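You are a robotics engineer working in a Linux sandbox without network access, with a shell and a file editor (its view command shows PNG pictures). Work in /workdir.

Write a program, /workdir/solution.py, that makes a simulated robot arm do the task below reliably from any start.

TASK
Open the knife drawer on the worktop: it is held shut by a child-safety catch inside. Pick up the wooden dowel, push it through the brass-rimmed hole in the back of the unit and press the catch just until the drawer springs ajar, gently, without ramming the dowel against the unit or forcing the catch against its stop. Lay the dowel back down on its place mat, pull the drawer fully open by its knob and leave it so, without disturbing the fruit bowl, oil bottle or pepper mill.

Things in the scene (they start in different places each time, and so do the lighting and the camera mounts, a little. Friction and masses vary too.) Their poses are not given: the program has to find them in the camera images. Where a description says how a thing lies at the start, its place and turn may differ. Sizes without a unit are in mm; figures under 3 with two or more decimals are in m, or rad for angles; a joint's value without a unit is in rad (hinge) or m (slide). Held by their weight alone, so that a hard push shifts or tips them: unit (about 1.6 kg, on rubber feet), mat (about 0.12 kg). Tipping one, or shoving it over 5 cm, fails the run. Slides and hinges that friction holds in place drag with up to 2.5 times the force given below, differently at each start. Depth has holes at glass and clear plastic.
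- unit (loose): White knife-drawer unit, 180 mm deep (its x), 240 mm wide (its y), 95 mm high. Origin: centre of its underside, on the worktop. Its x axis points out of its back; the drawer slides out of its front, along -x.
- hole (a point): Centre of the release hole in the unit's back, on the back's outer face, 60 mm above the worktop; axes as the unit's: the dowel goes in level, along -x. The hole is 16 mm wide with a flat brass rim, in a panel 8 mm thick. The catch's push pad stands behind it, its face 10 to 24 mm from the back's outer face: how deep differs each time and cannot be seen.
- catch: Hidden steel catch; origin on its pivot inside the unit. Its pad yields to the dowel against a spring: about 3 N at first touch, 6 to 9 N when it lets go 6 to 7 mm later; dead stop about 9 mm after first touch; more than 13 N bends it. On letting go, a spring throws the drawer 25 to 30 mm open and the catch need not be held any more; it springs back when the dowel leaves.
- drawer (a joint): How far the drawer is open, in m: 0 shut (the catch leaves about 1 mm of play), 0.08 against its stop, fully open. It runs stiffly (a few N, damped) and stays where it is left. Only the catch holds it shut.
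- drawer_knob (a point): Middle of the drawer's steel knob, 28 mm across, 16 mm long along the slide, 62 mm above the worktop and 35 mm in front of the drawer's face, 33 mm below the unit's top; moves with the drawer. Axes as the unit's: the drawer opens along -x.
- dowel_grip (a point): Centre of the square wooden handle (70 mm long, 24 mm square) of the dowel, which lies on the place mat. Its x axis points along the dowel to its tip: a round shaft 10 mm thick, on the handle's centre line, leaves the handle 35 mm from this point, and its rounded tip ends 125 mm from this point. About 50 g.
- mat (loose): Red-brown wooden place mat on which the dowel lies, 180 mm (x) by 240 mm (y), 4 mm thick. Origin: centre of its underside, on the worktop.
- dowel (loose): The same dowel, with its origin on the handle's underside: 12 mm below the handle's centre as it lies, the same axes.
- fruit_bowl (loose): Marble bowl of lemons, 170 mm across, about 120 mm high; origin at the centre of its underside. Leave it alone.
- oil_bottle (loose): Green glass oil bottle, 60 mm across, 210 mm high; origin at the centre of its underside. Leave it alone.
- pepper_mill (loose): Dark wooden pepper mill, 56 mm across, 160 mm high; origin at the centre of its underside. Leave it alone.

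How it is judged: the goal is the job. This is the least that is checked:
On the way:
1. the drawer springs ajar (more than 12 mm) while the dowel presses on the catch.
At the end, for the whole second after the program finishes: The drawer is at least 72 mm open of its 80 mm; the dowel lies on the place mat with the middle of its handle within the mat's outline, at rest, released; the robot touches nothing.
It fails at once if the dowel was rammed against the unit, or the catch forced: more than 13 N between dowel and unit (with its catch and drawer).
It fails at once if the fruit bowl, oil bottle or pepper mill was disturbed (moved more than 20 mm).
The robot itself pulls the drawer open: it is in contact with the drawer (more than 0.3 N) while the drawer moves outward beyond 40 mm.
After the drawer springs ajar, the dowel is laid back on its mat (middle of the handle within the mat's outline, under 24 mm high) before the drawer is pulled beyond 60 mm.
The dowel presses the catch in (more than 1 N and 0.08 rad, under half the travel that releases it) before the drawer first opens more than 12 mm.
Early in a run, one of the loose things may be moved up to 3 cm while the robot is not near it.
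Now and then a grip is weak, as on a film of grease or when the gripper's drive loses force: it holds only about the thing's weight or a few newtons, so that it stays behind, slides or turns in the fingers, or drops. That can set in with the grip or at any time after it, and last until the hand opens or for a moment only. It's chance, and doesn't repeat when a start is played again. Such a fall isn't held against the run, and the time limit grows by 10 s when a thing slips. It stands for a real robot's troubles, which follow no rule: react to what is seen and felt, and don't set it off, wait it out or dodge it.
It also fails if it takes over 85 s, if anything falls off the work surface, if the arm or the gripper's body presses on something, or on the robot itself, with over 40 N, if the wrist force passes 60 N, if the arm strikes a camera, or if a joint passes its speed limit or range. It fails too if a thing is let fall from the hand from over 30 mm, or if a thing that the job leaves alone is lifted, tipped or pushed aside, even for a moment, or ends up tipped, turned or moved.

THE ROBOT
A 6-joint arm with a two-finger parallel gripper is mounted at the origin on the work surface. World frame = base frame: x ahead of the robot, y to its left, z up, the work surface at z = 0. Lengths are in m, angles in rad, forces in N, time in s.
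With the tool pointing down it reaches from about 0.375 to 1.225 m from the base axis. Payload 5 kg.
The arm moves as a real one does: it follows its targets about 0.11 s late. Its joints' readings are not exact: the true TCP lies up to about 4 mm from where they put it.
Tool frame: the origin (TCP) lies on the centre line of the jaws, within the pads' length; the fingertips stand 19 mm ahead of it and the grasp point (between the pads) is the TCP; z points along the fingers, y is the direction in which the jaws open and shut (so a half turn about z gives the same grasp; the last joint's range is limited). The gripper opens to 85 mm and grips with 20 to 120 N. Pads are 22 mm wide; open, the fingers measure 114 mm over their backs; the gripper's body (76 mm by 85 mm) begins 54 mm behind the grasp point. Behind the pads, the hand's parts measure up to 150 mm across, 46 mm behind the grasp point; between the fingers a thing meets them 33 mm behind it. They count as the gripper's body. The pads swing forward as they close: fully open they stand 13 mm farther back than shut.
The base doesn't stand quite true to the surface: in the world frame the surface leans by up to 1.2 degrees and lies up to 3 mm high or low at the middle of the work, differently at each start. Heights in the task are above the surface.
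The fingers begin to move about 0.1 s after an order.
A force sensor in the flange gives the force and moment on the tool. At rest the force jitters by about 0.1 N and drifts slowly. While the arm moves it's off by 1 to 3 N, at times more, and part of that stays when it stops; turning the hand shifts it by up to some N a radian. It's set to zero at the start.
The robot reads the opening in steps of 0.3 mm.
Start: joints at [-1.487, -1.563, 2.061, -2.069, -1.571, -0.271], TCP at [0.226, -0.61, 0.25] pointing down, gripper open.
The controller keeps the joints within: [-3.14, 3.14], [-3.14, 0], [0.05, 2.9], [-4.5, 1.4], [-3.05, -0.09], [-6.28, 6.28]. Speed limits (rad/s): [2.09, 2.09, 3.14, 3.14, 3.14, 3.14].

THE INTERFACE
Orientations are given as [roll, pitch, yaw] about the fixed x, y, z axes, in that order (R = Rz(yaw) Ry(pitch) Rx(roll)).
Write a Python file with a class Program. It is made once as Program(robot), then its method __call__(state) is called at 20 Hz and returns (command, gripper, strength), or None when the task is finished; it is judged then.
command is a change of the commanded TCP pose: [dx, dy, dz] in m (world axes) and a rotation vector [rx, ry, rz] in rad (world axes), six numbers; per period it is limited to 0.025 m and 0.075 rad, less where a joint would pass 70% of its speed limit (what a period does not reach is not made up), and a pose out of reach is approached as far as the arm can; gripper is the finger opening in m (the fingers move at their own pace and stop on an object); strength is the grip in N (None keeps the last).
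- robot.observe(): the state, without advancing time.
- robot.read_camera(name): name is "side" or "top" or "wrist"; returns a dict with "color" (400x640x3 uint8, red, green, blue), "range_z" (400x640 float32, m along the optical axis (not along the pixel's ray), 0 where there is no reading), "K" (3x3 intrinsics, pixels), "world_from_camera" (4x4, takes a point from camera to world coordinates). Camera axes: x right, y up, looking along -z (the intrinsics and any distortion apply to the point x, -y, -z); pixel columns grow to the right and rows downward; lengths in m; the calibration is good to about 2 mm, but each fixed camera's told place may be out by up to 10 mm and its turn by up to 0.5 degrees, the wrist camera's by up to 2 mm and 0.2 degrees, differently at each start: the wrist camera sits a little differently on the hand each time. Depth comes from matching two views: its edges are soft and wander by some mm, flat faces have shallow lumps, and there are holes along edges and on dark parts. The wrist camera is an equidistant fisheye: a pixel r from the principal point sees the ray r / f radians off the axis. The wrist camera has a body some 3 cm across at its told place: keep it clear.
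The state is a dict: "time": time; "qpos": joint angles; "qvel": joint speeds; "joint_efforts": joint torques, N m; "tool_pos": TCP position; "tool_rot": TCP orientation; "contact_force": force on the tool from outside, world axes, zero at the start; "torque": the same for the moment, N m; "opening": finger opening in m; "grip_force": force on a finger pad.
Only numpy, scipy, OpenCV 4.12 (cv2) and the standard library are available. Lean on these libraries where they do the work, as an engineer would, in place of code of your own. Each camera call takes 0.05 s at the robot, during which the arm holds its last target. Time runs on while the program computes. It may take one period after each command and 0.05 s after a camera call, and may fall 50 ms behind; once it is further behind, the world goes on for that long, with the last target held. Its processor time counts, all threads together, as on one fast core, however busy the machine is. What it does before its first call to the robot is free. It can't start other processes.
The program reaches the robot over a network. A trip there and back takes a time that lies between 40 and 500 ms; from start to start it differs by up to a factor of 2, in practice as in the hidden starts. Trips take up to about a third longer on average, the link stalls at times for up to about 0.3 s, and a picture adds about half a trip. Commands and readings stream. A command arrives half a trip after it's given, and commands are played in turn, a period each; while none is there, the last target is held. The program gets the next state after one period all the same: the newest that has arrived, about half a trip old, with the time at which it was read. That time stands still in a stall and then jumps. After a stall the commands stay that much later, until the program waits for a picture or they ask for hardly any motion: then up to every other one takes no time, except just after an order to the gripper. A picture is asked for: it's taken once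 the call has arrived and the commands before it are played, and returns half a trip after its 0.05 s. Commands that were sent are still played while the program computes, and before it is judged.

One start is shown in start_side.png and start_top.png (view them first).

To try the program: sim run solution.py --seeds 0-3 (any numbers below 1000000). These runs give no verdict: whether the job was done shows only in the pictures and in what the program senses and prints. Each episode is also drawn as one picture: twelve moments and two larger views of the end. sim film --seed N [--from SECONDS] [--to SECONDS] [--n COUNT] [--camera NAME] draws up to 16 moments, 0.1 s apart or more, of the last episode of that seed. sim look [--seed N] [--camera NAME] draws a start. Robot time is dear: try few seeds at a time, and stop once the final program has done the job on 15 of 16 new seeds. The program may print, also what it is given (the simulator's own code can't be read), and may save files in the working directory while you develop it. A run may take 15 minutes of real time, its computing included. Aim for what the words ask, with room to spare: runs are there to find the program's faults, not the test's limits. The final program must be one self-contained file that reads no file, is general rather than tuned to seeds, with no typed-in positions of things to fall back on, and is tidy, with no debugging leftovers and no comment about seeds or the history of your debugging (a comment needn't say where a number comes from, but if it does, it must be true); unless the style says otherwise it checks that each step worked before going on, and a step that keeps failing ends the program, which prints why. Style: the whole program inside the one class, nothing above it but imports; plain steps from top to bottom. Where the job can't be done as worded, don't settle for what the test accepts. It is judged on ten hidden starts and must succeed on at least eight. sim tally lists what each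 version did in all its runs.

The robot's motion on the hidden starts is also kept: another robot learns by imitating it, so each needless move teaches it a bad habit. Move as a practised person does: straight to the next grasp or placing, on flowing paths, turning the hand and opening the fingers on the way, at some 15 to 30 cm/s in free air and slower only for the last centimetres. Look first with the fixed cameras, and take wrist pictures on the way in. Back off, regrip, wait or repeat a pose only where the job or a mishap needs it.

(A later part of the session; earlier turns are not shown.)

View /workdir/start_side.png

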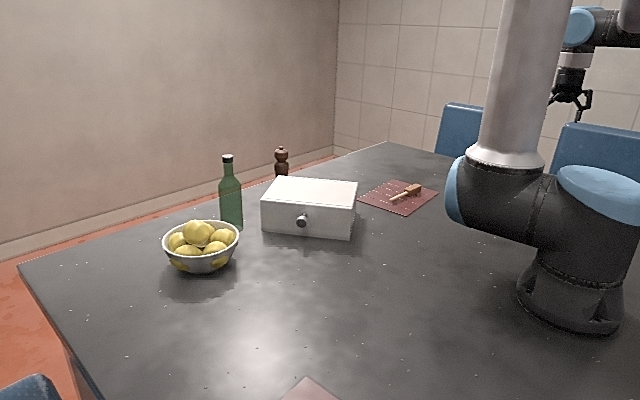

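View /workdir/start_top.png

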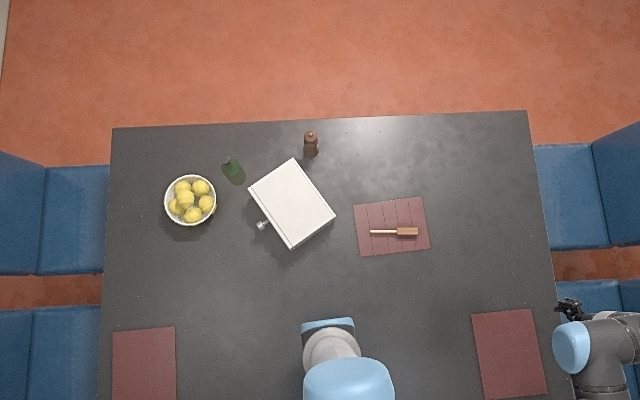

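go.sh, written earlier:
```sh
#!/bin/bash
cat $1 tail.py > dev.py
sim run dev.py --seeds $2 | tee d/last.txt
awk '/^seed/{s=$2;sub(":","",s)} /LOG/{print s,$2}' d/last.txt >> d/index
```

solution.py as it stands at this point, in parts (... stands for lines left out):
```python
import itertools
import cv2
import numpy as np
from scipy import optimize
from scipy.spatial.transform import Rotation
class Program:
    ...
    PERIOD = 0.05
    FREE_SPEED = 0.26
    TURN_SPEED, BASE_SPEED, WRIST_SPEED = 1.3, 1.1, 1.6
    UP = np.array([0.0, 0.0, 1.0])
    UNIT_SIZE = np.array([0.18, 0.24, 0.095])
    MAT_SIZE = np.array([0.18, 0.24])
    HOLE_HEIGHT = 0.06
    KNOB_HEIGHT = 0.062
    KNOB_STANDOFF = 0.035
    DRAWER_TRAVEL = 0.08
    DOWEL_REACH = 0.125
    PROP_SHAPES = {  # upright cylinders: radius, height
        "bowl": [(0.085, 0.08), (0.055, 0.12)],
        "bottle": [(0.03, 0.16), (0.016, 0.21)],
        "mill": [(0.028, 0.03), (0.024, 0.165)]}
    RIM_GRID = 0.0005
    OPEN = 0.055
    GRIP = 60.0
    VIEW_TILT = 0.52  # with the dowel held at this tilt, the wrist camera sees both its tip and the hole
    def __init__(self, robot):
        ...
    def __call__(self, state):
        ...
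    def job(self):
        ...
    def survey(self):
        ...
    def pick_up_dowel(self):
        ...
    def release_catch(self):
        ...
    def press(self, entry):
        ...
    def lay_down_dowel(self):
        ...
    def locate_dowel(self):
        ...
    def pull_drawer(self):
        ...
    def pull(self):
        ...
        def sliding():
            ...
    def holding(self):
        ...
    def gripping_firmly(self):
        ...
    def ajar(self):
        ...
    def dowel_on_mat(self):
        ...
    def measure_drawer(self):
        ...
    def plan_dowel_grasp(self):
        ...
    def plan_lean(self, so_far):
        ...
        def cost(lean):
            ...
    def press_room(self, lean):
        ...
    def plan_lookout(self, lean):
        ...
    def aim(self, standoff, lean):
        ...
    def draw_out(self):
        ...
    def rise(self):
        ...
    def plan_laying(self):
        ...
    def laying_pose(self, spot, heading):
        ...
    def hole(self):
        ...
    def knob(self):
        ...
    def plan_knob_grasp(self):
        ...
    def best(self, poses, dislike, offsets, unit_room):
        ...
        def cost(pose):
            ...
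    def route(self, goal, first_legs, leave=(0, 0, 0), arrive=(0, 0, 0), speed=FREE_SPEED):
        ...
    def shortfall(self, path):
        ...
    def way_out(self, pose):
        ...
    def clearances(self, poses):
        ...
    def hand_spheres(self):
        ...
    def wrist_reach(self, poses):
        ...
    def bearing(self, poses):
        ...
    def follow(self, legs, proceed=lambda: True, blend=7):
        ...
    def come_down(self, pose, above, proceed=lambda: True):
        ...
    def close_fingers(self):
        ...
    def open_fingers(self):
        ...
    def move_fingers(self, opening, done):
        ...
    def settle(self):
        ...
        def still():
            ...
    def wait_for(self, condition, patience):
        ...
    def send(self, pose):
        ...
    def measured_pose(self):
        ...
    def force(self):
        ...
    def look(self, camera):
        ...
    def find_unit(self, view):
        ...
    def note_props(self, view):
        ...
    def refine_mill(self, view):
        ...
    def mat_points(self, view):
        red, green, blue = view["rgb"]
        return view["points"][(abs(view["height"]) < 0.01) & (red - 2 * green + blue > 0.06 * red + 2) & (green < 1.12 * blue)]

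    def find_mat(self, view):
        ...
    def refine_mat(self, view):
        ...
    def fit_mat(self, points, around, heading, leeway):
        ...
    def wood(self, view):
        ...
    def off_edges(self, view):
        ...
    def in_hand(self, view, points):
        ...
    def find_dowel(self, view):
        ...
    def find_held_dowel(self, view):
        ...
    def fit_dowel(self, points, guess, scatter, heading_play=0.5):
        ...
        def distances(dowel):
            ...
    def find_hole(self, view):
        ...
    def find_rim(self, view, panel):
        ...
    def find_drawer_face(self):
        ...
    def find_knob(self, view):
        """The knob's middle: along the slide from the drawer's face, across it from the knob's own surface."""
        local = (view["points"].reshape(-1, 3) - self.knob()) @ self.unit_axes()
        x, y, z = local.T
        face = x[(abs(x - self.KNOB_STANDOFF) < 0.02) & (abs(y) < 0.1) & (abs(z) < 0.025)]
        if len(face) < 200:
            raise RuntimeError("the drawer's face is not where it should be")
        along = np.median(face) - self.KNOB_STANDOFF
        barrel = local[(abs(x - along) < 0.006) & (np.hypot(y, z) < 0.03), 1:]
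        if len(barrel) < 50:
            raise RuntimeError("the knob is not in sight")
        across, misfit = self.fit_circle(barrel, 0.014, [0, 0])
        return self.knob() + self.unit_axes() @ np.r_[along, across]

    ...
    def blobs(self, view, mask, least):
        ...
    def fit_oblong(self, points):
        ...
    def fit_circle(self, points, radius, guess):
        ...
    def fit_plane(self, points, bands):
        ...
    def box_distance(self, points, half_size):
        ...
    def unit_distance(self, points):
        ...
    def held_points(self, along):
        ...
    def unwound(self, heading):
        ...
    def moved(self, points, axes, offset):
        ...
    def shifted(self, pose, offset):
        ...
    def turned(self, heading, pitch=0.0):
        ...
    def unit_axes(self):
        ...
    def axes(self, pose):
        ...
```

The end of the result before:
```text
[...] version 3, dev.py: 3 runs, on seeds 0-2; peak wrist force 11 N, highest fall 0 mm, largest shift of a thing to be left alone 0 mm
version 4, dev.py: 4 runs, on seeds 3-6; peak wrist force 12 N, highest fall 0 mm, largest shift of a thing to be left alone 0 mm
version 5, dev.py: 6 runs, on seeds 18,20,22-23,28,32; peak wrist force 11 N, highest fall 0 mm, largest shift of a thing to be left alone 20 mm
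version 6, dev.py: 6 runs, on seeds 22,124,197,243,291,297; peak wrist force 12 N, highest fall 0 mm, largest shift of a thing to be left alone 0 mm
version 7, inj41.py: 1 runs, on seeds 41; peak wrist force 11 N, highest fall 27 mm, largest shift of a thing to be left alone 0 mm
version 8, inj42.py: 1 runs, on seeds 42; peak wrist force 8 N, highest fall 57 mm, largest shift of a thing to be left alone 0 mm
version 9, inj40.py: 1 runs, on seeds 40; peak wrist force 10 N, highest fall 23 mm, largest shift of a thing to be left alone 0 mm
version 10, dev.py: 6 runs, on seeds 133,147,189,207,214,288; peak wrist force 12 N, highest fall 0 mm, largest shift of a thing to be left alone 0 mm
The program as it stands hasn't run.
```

```bash
cd /workdir && python3 - <<'E'
s=open('solution.py').read()
old='''        return view["points"][(abs(view["height"]) < 0.01) & (red - 2 * green + blue > 0.06 * red + 2) & (green < 1.12 * blue)]
'''
new='''        red_brown = (red - 2 * green + blue > 0.06 * red + 2) & (green < 1.12 * blue)
        return view["points"][red_brown & (abs(view["height"]) < 0.01)]
'''
assert old in s
s=s.replace(old,new)
old="across, misfit = self.fit_circle(barrel"
assert old in s
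s=s.replace(old,"across, _ = self.fit_circle(barrel")
open('solution.py','w').write(s)
E
awk 'length>120' solution.py; python3 -m pyflakes solution.py 2>&1 | head; sim run solution.py --seeds 500-503
```

```text
seed 500: ran (14.9 s, 0.13 s of it while the program computed)
  peaks (forces smoothed over 0.04 s; joint_speed as a share of its limit): {'wrist_N': 8.29, 'joint_speed': 0.38}
  printed:
    Stopped: the hole can't be reached without touching what stands behind the unit
seed 501: ran (1.41 s)
  peaks (forces smoothed over 0.04 s; joint_speed as a share of its limit): {'wrist_N': 0.03, 'joint_speed': 0.0}
  printed:
    Stopped: the dowel is not in sight
seed 502: ran (25.77 s, 0.07 s of it while the program computed)
  peaks (forces smoothed over 0.04 s; joint_speed as a share of its limit): {'wrist_N': 10.33, 'joint_speed': 0.33}
  printed:
    The grip on the dowel has given way.
    Done: the dowel is on its mat and the drawer is 80 mm open.
seed 503: ran (24.87 s, 0.05 s of it while the program computed)
  peaks (forces smoothed over 0.04 s; joint_speed as a share of its limit): {'wrist_N': 18.57, 'joint_speed': 0.49}
  printed:
    The grip on the dowel has given way.
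    Done: the dowel is on its mat and the drawer is 80 mm open.
seed 500 drawn, picture: /workdir/pics/film_43_500.png
seed 502 drawn, picture: /workdir/pics/film_43_502.png
seed 503 drawn, picture: /workdir/pics/film_43_503.png
4 run
```

View /workdir/pics/film_43_500.png

```bash
cd /workdir && sim look --seed 501 --camera top; sim look --seed 500 --camera top; ls; cat go.sh; cat tail.py; cat lg.py; cat probe.py
```

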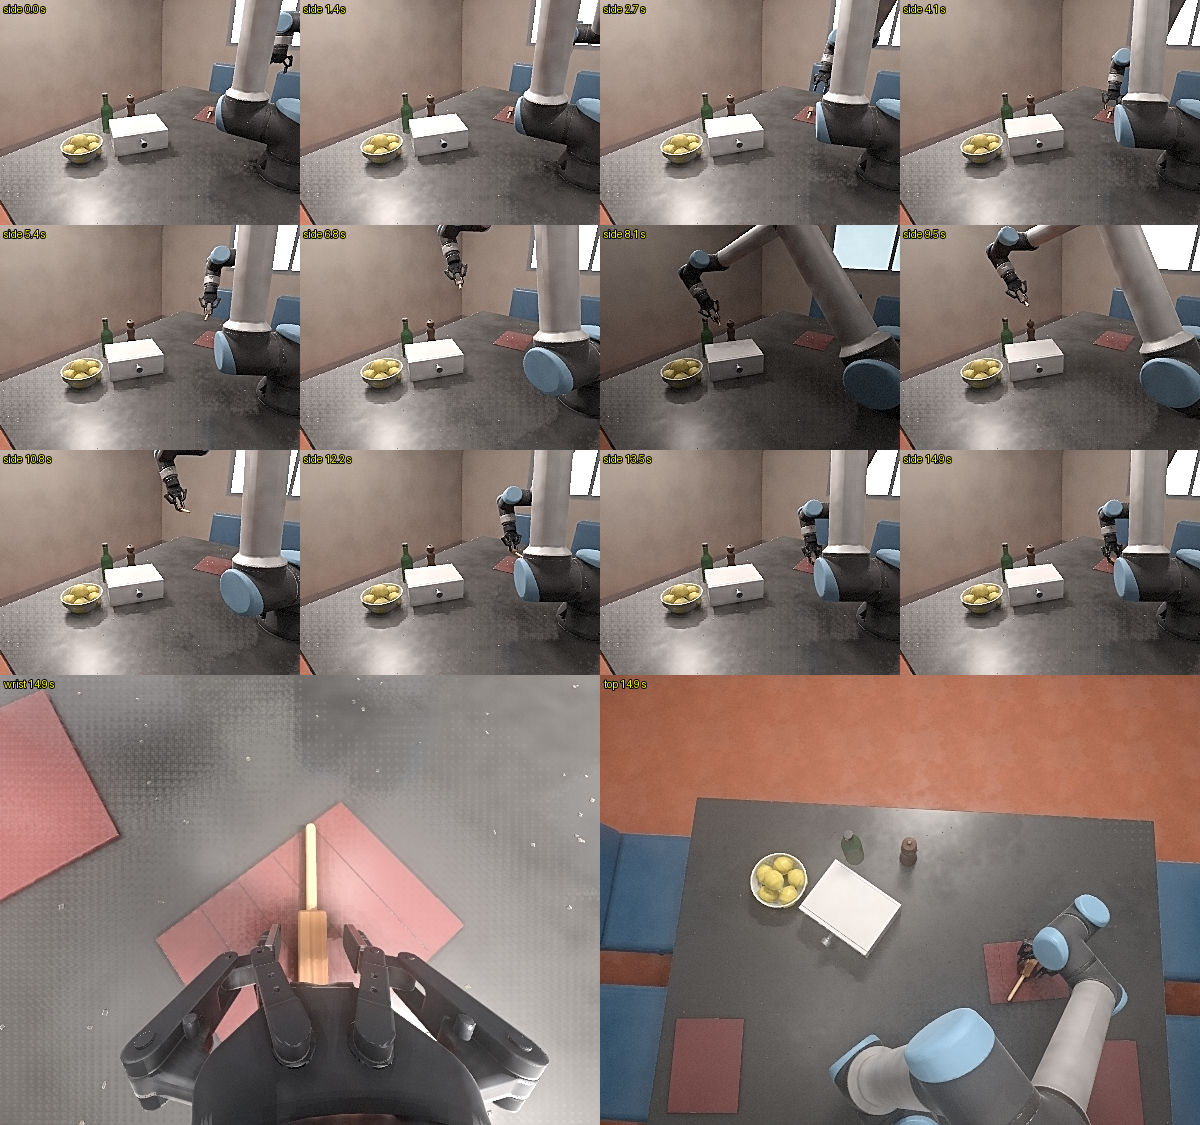

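```text
picture: /workdir/pics/look_245.png
picture: /workdir/pics/look_246.png
a.py
core.py
d
debug_version.py
dev.py
ed.py
go.sh
inj.py
inj40.py
inj41.py
inj42.py
kin.py
lg.py
looks
m.png
off.py
pics
probe.py
solution.py
start_side.png
start_top.png
tail.py
tail0.py
#!/usr/bin/env bash
cat $1 tail.py > dev.py
sim run dev.py --seeds $2 > d/last.txt
awk '/^seed/{s=$2;sub(":","",s)} /LOG/{print s,$2}' d/last.txt >> d/index


np.set_printoptions(precision=4,suppress=True,linewidth=200,legacy="1.25")
import pickle as _p, os as _o, time as _t
_Base = Program
class _Rec:
    def __init__(s, r, owner): s.r, s.o = r, owner
    def observe(s): return s.r.observe()
    def read_camera(s, n):
        c = s.r.read_camera(n); s.o.rec(('pic', n, dict(c), s.r.observe(), {k: v for k, v in s.o.__dict__.items() if isinstance(v, (np.ndarray, float, int, list, tuple))})); return c
class Program(_Base):
    def __init__(s, robot):
        name = 'd/r_%d.pkl' % _t.time_ns(); print('LOG', name)
        s.f = open(name, 'wb'); super().__init__(_Rec(robot, s))
    def rec(s, x): _p.dump(x, s.f, protocol=5); s.f.flush()
    def __call__(s, st):
        out = super().__call__(st)
        g, names = s.steps, []
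        while g is not None and g.gi_frame is not None:
            names.append(g.gi_code.co_name); g = g.gi_yieldfrom
        s.rec(('tick', st, out, getattr(s, 'pose', None), s.measured_pose(), names, s.level))
        return out
import pickle,numpy as np,cv2,re
np.set_printoptions(precision=4,suppress=True,linewidth=170)
def load(seed):
    name=[l.split()[1] for l in open('d/index') if l.split()[0]==str(seed)][-1]
    o=[];f=open(name,'rb')
    while 1:
        try:o.append(pickle.load(f))
        except Exception:break
    return [x for x in o if x[0]=='pic'],[x for x in o if x[0]=='tick']
def sheet(ims,n=3,name='m.png'):
    ims=list(ims)
    while len(ims)%n: ims.append(ims[0]*0)
    cv2.imwrite(name,np.vstack([np.hstack(ims[i:i+n]) for i in range(0,len(ims),n)])[...,::-1])
import numpy as np, pickle, os, time
class Program:
    def __init__(s, robot):
        s.r=robot
    def __call__(s, st):
        out={'st':st}
        for n in ('top','side','wrist'):
            out[n]=s.r.read_camera(n); print(n, s.r.observe()['time'])
        print(st, {k:(v if k in('K','world_from_camera') else '') for k,v in out['wrist'].items()})
        pickle.dump(out,open('d/p_%d.pkl'%(time.time_ns()),'wb'))
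        return None
```

View /workdir/pics/look_245.png

View /workdir/pics/look_246.png

```bash
cd /workdir && cat off.py; cat a.py | head -60; ls looks | head; ls looks | wc -l; ls d | wc -l; cat d/index | wc -l; cat ed.py
```

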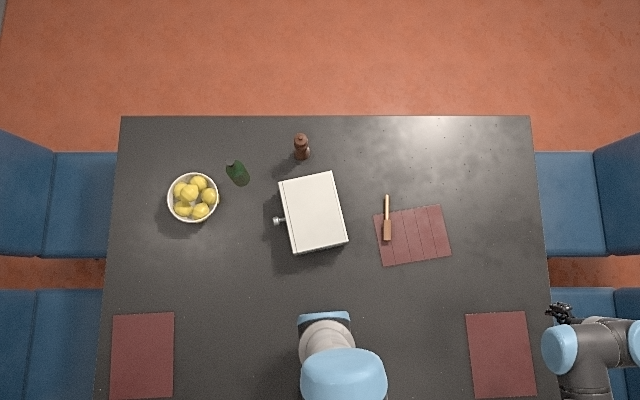

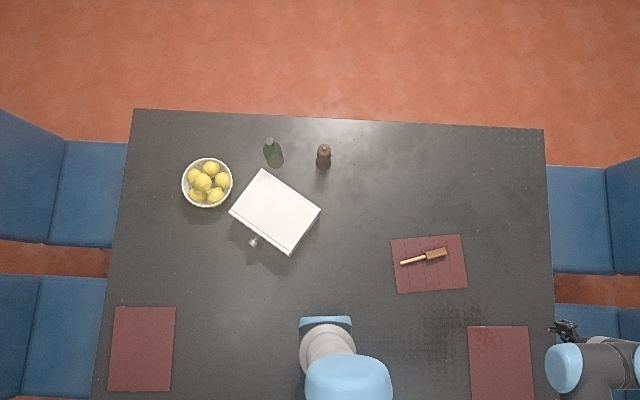

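```text
from lg import *
import glob,time
from solution import Program
class Rb:
    def read_camera(s,n): return dict(s.d[n])
for f in sorted(glob.glob('d/p_*')):
    r=Rb();r.d=pickle.load(open(f,'rb'));g=Program(r);g.state=r.d['st'];t=time.process_time();g.survey()
    print(g.unit,round(g.unit_heading,3),g.props,g.mat,round(g.mat_heading,2),g.plan_dowel_grasp(),'t',time.process_time()-t)
for s in range(3):
    p,_=load(s);r=Rb();r.d={'top':p[0][2]};g=Program(r);g.state=p[0][3];g.survey();print('seed',s)
    def at(x):
        r.d[x[1]]=x[2];g.state=x[3];q=x[4]['pose'];w=x[4]['level']@q[:3]+x[4]['origin'];g.pose=np.r_[(w-g.origin)@g.level,q[3:]];return g.look(x[1])
    t=time.process_time();v=at(p[1]);g.dowel=g.find_dowel(v);print(g.mat);g.refine_mat(v);print(g.mat,time.process_time()-t)
    v=at(p[2]);g.find_dowel(v)
    g.held=np.r_[(g.dowel[:3]-g.pose[:3])@g.axes(g.pose),0,-g.pose[4]];h0=g.held
    g.hole = g.unit + g.unit_axes() @ [.09, 0,.06]
    for x in p[3:6]:
        t=time.process_time();v=at(x);g.find_hole(v);g.held=h0;g.find_held_dowel(v);print('  tip',g.held_points(.125),time.process_time()-t)
    r.d['side']=p[6][2];t=time.process_time();print(g.unit_length(),time.process_time()-t)
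    if s!=1:
        d=cv2.medianBlur(v['range_z'],3);sm=cv2.morphologyEx(d, cv2.MORPH_GRADIENT, np.ones((3, 3))) < 0.005
        L=(((v['points']-g.pose[:3])@g.axes(g.pose))-g.held[:3])@g.turned(*g.held[3:]);m=g.wood(v)&sm&(abs(L[...,1])<.016)&(abs(L[...,2])<.02)
        L=L[m]
        for a in np.arange(-.035,.13,.01):
            q=L[(L[:,0]>a)&(L[:,0]<a+.01)]
            if len(q):print('%.3f'%a,len(q),np.percentile(q[:,1],[2,50,98])*1e3,np.median(q[abs(q[:,1])<.002,2])*1e3)
        print(L[:,0].max())
from lg import *
from solution import Program
def mk(x):
    class Rb:
        def read_camera(s,n): return dict(x[2])
        def observe(s): return x[3]
    g=Program(Rb());g.__dict__.update(x[4]);return g,g.look(x[1])
ims=[]
for s in (147,133,189):
    p,t=load(s);w=[x for x in p if x[1]=='wrist']
    for x in (w[1],w[-3],w[-2]):
        g,v=mk(x);g.refine_mat(v);red,green,blue=v['rgb'];m=(abs(v["height"]) < 0.01) & (red - 2 * green + blue > 0.06 * red + 2) & (green < 1.12 * blue)
        im=v['color'].copy();im[m,1]=200
        L=(v['points']-g.mat)@g.turned(g.mat_heading);d=g.box_distance(L[...,:2],g.MAT_SIZE/2);im[(abs(d)<.001)&(abs(L[...,2])<.01)]=(0,0,255);ims.append(im)
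sheet(ims)
100.png
101.png
102.png
103.png
104.png
105.png
106.png
107.png
108.png
109.png
204
44
31
class Ed:
    def __enter__(s): s.s=open('solution.py').read(); return s
    def __call__(s,a,b):
        assert s.s.count(a)==1,(s.s.count(a),a)
        s.s=s.s.replace(a,b)
    def func(s,name,new):
        i=s.s.index('    def %s('%name); j=s.s.find('\n\n    def ',i); k=s.s.find('\n\n    # ---',i)
        j=min(x for x in (j,k,len(s.s)-1) if x>0)
        s.s=s.s[:i]+new.strip('\n')+s.s[j:]
    def __exit__(s,t,*a):
        if t is None: open('solution.py','w').write(s.s)
```

```bash
cd /workdir && sim run probe.py --seeds 500-501 | grep -v "^ " ; ls -t d/p_* | head -2
cat > a.py <<'E'
from lg import *
import glob
from solution import Program
class Rb:
    def read_camera(s,n): return dict(s.d[n])
    def observe(s): return s.d['st']
for f in sorted(glob.glob('d/p_*'))[-2:]:
    r=Rb();r.d=pickle.load(open(f,'rb'));g=Program(r);g.state=r.d['st']
    try: g.survey()
    except RuntimeError as e: print('ERR',e)
    print(f,g.unit,g.unit_heading,g.props,g.dowel)
    print('mill rel hole',(np.r_[g.props['mill'],0]-g.hole())@g.unit_axes())
    if g.dowel is None:
        view=g.look('top')
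        wood = g.wood(view) & (view["height"] > 0.01) & (view["height"] < 0.13)
        for blob in g.blobs(view, wood, 20):
            print(len(blob),g.fit_oblong(blob))
        im=view['color'].copy();a=im.copy();a[g.wood(view)]=(0,255,0);b=im.copy();b[wood]=(0,255,0)
        h=np.clip(np.nan_to_num(view['height'])/0.03*255,0,255).astype('u1');h=np.dstack([h]*3)
        sheet([cv2.resize(x[180:280,350:450],None,fx=5,fy=5,interpolation=0) for x in (im,a,b,h)],2)
E
python3 a.py
```

```text
seed 500: ran (1.65 s)
seed 501: ran (1.64 s)
2 run
d/p_1799215372624542232.pkl
d/p_1799215372597437961.pkl
ERR the dowel is not in sight
d/p_1799215372597437961.pkl [0.5633 0.0503 0.    ] 4.929986701794061 {'bowl': array([0.6158, 0.4467], dtype=float32), 'bottle': array([0.6916, 0.2996], dtype=float32), 'mill': array([0.7887, 0.0891], dtype=float32)} None
mill rel hole [-0.0792  0.2285 -0.06  ]
2061 (array([0.6242, 0.4616, 0.    ]), np.float64(0.16281143778036952), array([0.1783, 0.1867]))
220 (array([0.7955, 0.0917, 0.    ]), np.float64(1.644056176602207), array([0.0499, 0.0704]))
204 (array([ 0.5239, -0.2004,  0.    ]), np.float64(1.6015290185208968), array([0.0361, 0.0964]))
35 (array([0.5472, 0.1542, 0.    ]), np.float64(1.7748367106877576), array([0.0183, 0.0251]))
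25 (array([ 0.6091, -0.2062,  0.    ]), np.float64(1.4568439248081502), array([0.0088, 0.045 ]))
d/p_1799215372624542232.pkl [0.5889 0.1925 0.    ] 5.719328856963104 {'bowl': array([0.6794, 0.4261], dtype=float32), 'bottle': array([0.7787, 0.2129], dtype=float32), 'mill': array([0.7809, 0.0421], dtype=float32)} [ 0.4844 -0.3544  0.0135  1.858  -0.    ]
mill rel hole [ 0.1527 -0.0245 -0.06  ]
```

View /workdir/m.png

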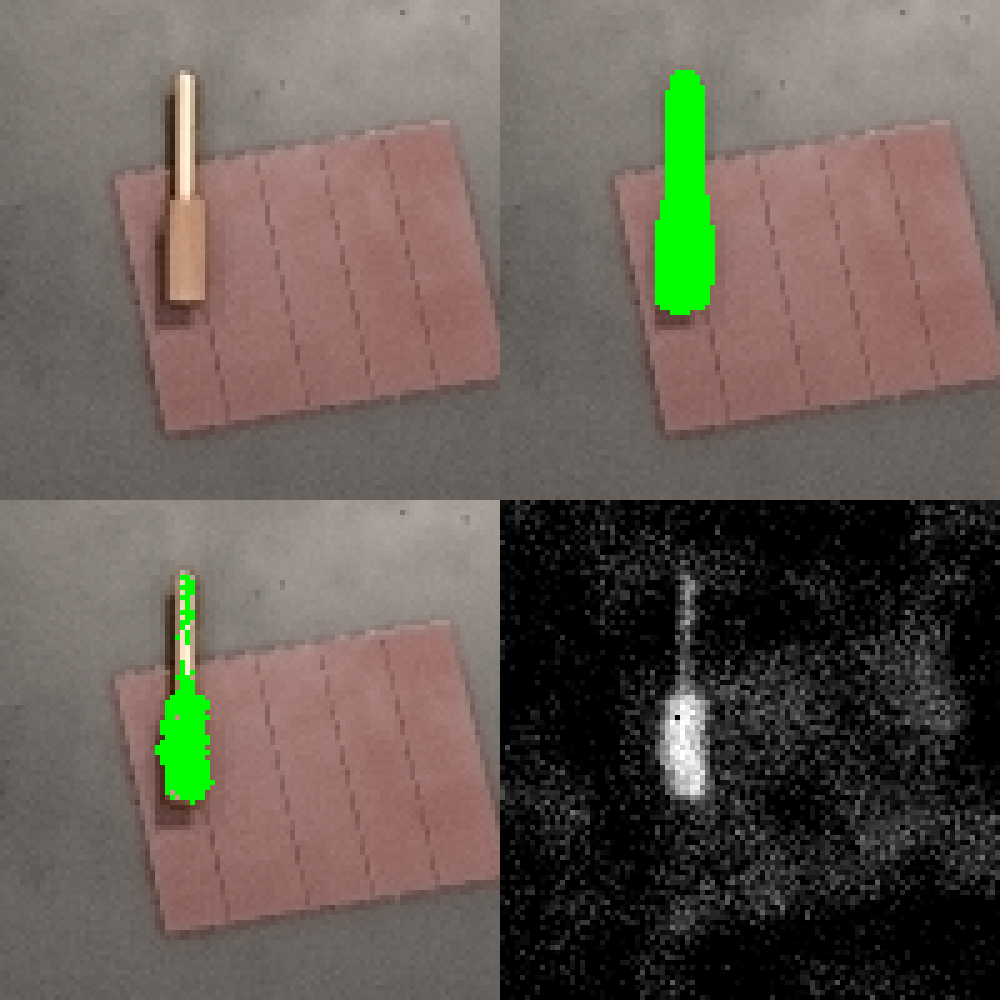

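```bash
cd /workdir && cat > b.py <<'E'
from lg import *
import glob,itertools
from solution import Program
class Rb:
    def read_camera(s,n): return dict(s.d[n])
    def observe(s): return s.d['st']
f=sorted(glob.glob('d/p_*'))[-1]
r=Rb();r.d=pickle.load(open(f,'rb'));g=Program(r);g.state=r.d['st'];g.survey()
print(g.camera_place,g.camera_axes)
for n,p in g.props.items(): print(n,(np.r_[p,0]-g.hole())@g.unit_axes())
for tilt in (0.52,0.4,0.28,0.16,0,-0.15):
  for off in (0.005,0.02):
    ax=g.turned(0,0);grasp=np.r_[off,0,0.013,0,tilt,0]
    g.held=np.r_[(-grasp[:3])@g.axes(grasp),0,-tilt]
    res=[]
    for roll in np.arange(-1,1.01,.125):
        for sl in (-.29,-.23,-.16,-.08,0,.08,.16,.23,.29):
            u,p=g.clearances(np.linspace(g.aim(0.03,(roll,sl)),g.aim(-0.033,(roll,sl)),8))
            cam=[g.unit_distance((q[:3]+g.axes(q)@g.camera_place)[None])[0] for q in [g.aim(-.033,(roll,sl))]][0]
            res.append((round(p.min()*1e3,1),roll,sl,round(cam*1e3)))
    print(tilt,off,[tuple(map(float,x)) for x in sorted(res)[::-1][:3]])
E
python3 b.py; ls looks | head -3; history | tail -1; ls *.py
```

```text
[0.0761 0.0095 0.1242] [[-0.0001  0.9554  0.2954]
 [-1.      0.     -0.0004]
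 [-0.0004 -0.2954  0.9554]]
bowl [-0.1383  0.2458 -0.06  ]
bottle [ 0.0596  0.1186 -0.06  ]
mill [ 0.1527 -0.0245 -0.06  ]
0.52 0.005 [(-0.6, 0.375, 0.23, 135.0), (-1.4, 0.5, 0.16, 130.0), (-3.5, 0.25, 0.29, 140.0)]
0.52 0.02 [(-5.5, 0.5, 0.16, 122.0), (-10.9, 0.5, 0.08, 125.0), (-11.0, 0.375, 0.16, 130.0)]
0.4 0.005 [(-1.0, 0.5, 0.16, 120.0), (-6.8, 0.375, 0.23, 126.0), (-9.4, 0.375, 0.16, 128.0)]
0.4 0.02 [(-9.6, 0.375, 0.16, 122.0), (-10.0, 0.5, 0.08, 116.0), (-12.0, 0.625, 0.08, 107.0)]
0.28 0.005 [(-8.3, 0.375, 0.16, 118.0), (-9.8, 0.625, 0.08, 104.0), (-10.1, 0.5, 0.16, 111.0)]
0.28 0.02 [(-11.1, 0.5, 0.08, 108.0), (-15.0, 0.125, 0.29, 122.0), (-16.4, 0.375, 0.16, 114.0)]
0.16 0.005 [(-11.4, 0.5, 0.08, 103.0), (-13.2, 0.375, 0.16, 109.0), (-14.1, 0.125, 0.29, 116.0)]
0.16 0.02 [(-15.3, 0.125, 0.29, 114.0), (-17.0, 0.25, 0.16, 111.0), (-17.1, 0.375, 0.08, 107.0)]
0 0.005 [(-15.3, 0.125, 0.29, 103.0), (-16.0, 0.25, 0.16, 101.0), (-17.6, 0.375, 0.08, 96.0)]
0 0.02 [(-15.5, 0.125, 0.29, 102.0), (-16.0, 0.25, 0.16, 100.0), (-16.4, 0.375, 0.08, 96.0)]
-0.15 0.005 [(-15.3, 0.125, 0.29, 90.0), (-15.9, 0.375, 0.08, 84.0), (-16.9, 0.25, 0.16, 88.0)]
-0.15 0.02 [(-12.8, 0.25, 0.08, 88.0), (-12.9, 0.125, 0.23, 90.0), (-13.8, 0.25, 0.16, 88.0)]
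100.png
101.png
102.png
a.py
b.py
core.py
debug_version.py
dev.py
ed.py
inj.py
inj40.py
inj41.py
inj42.py
kin.py
lg.py
off.py
probe.py
solution.py
tail.py
tail0.py
```

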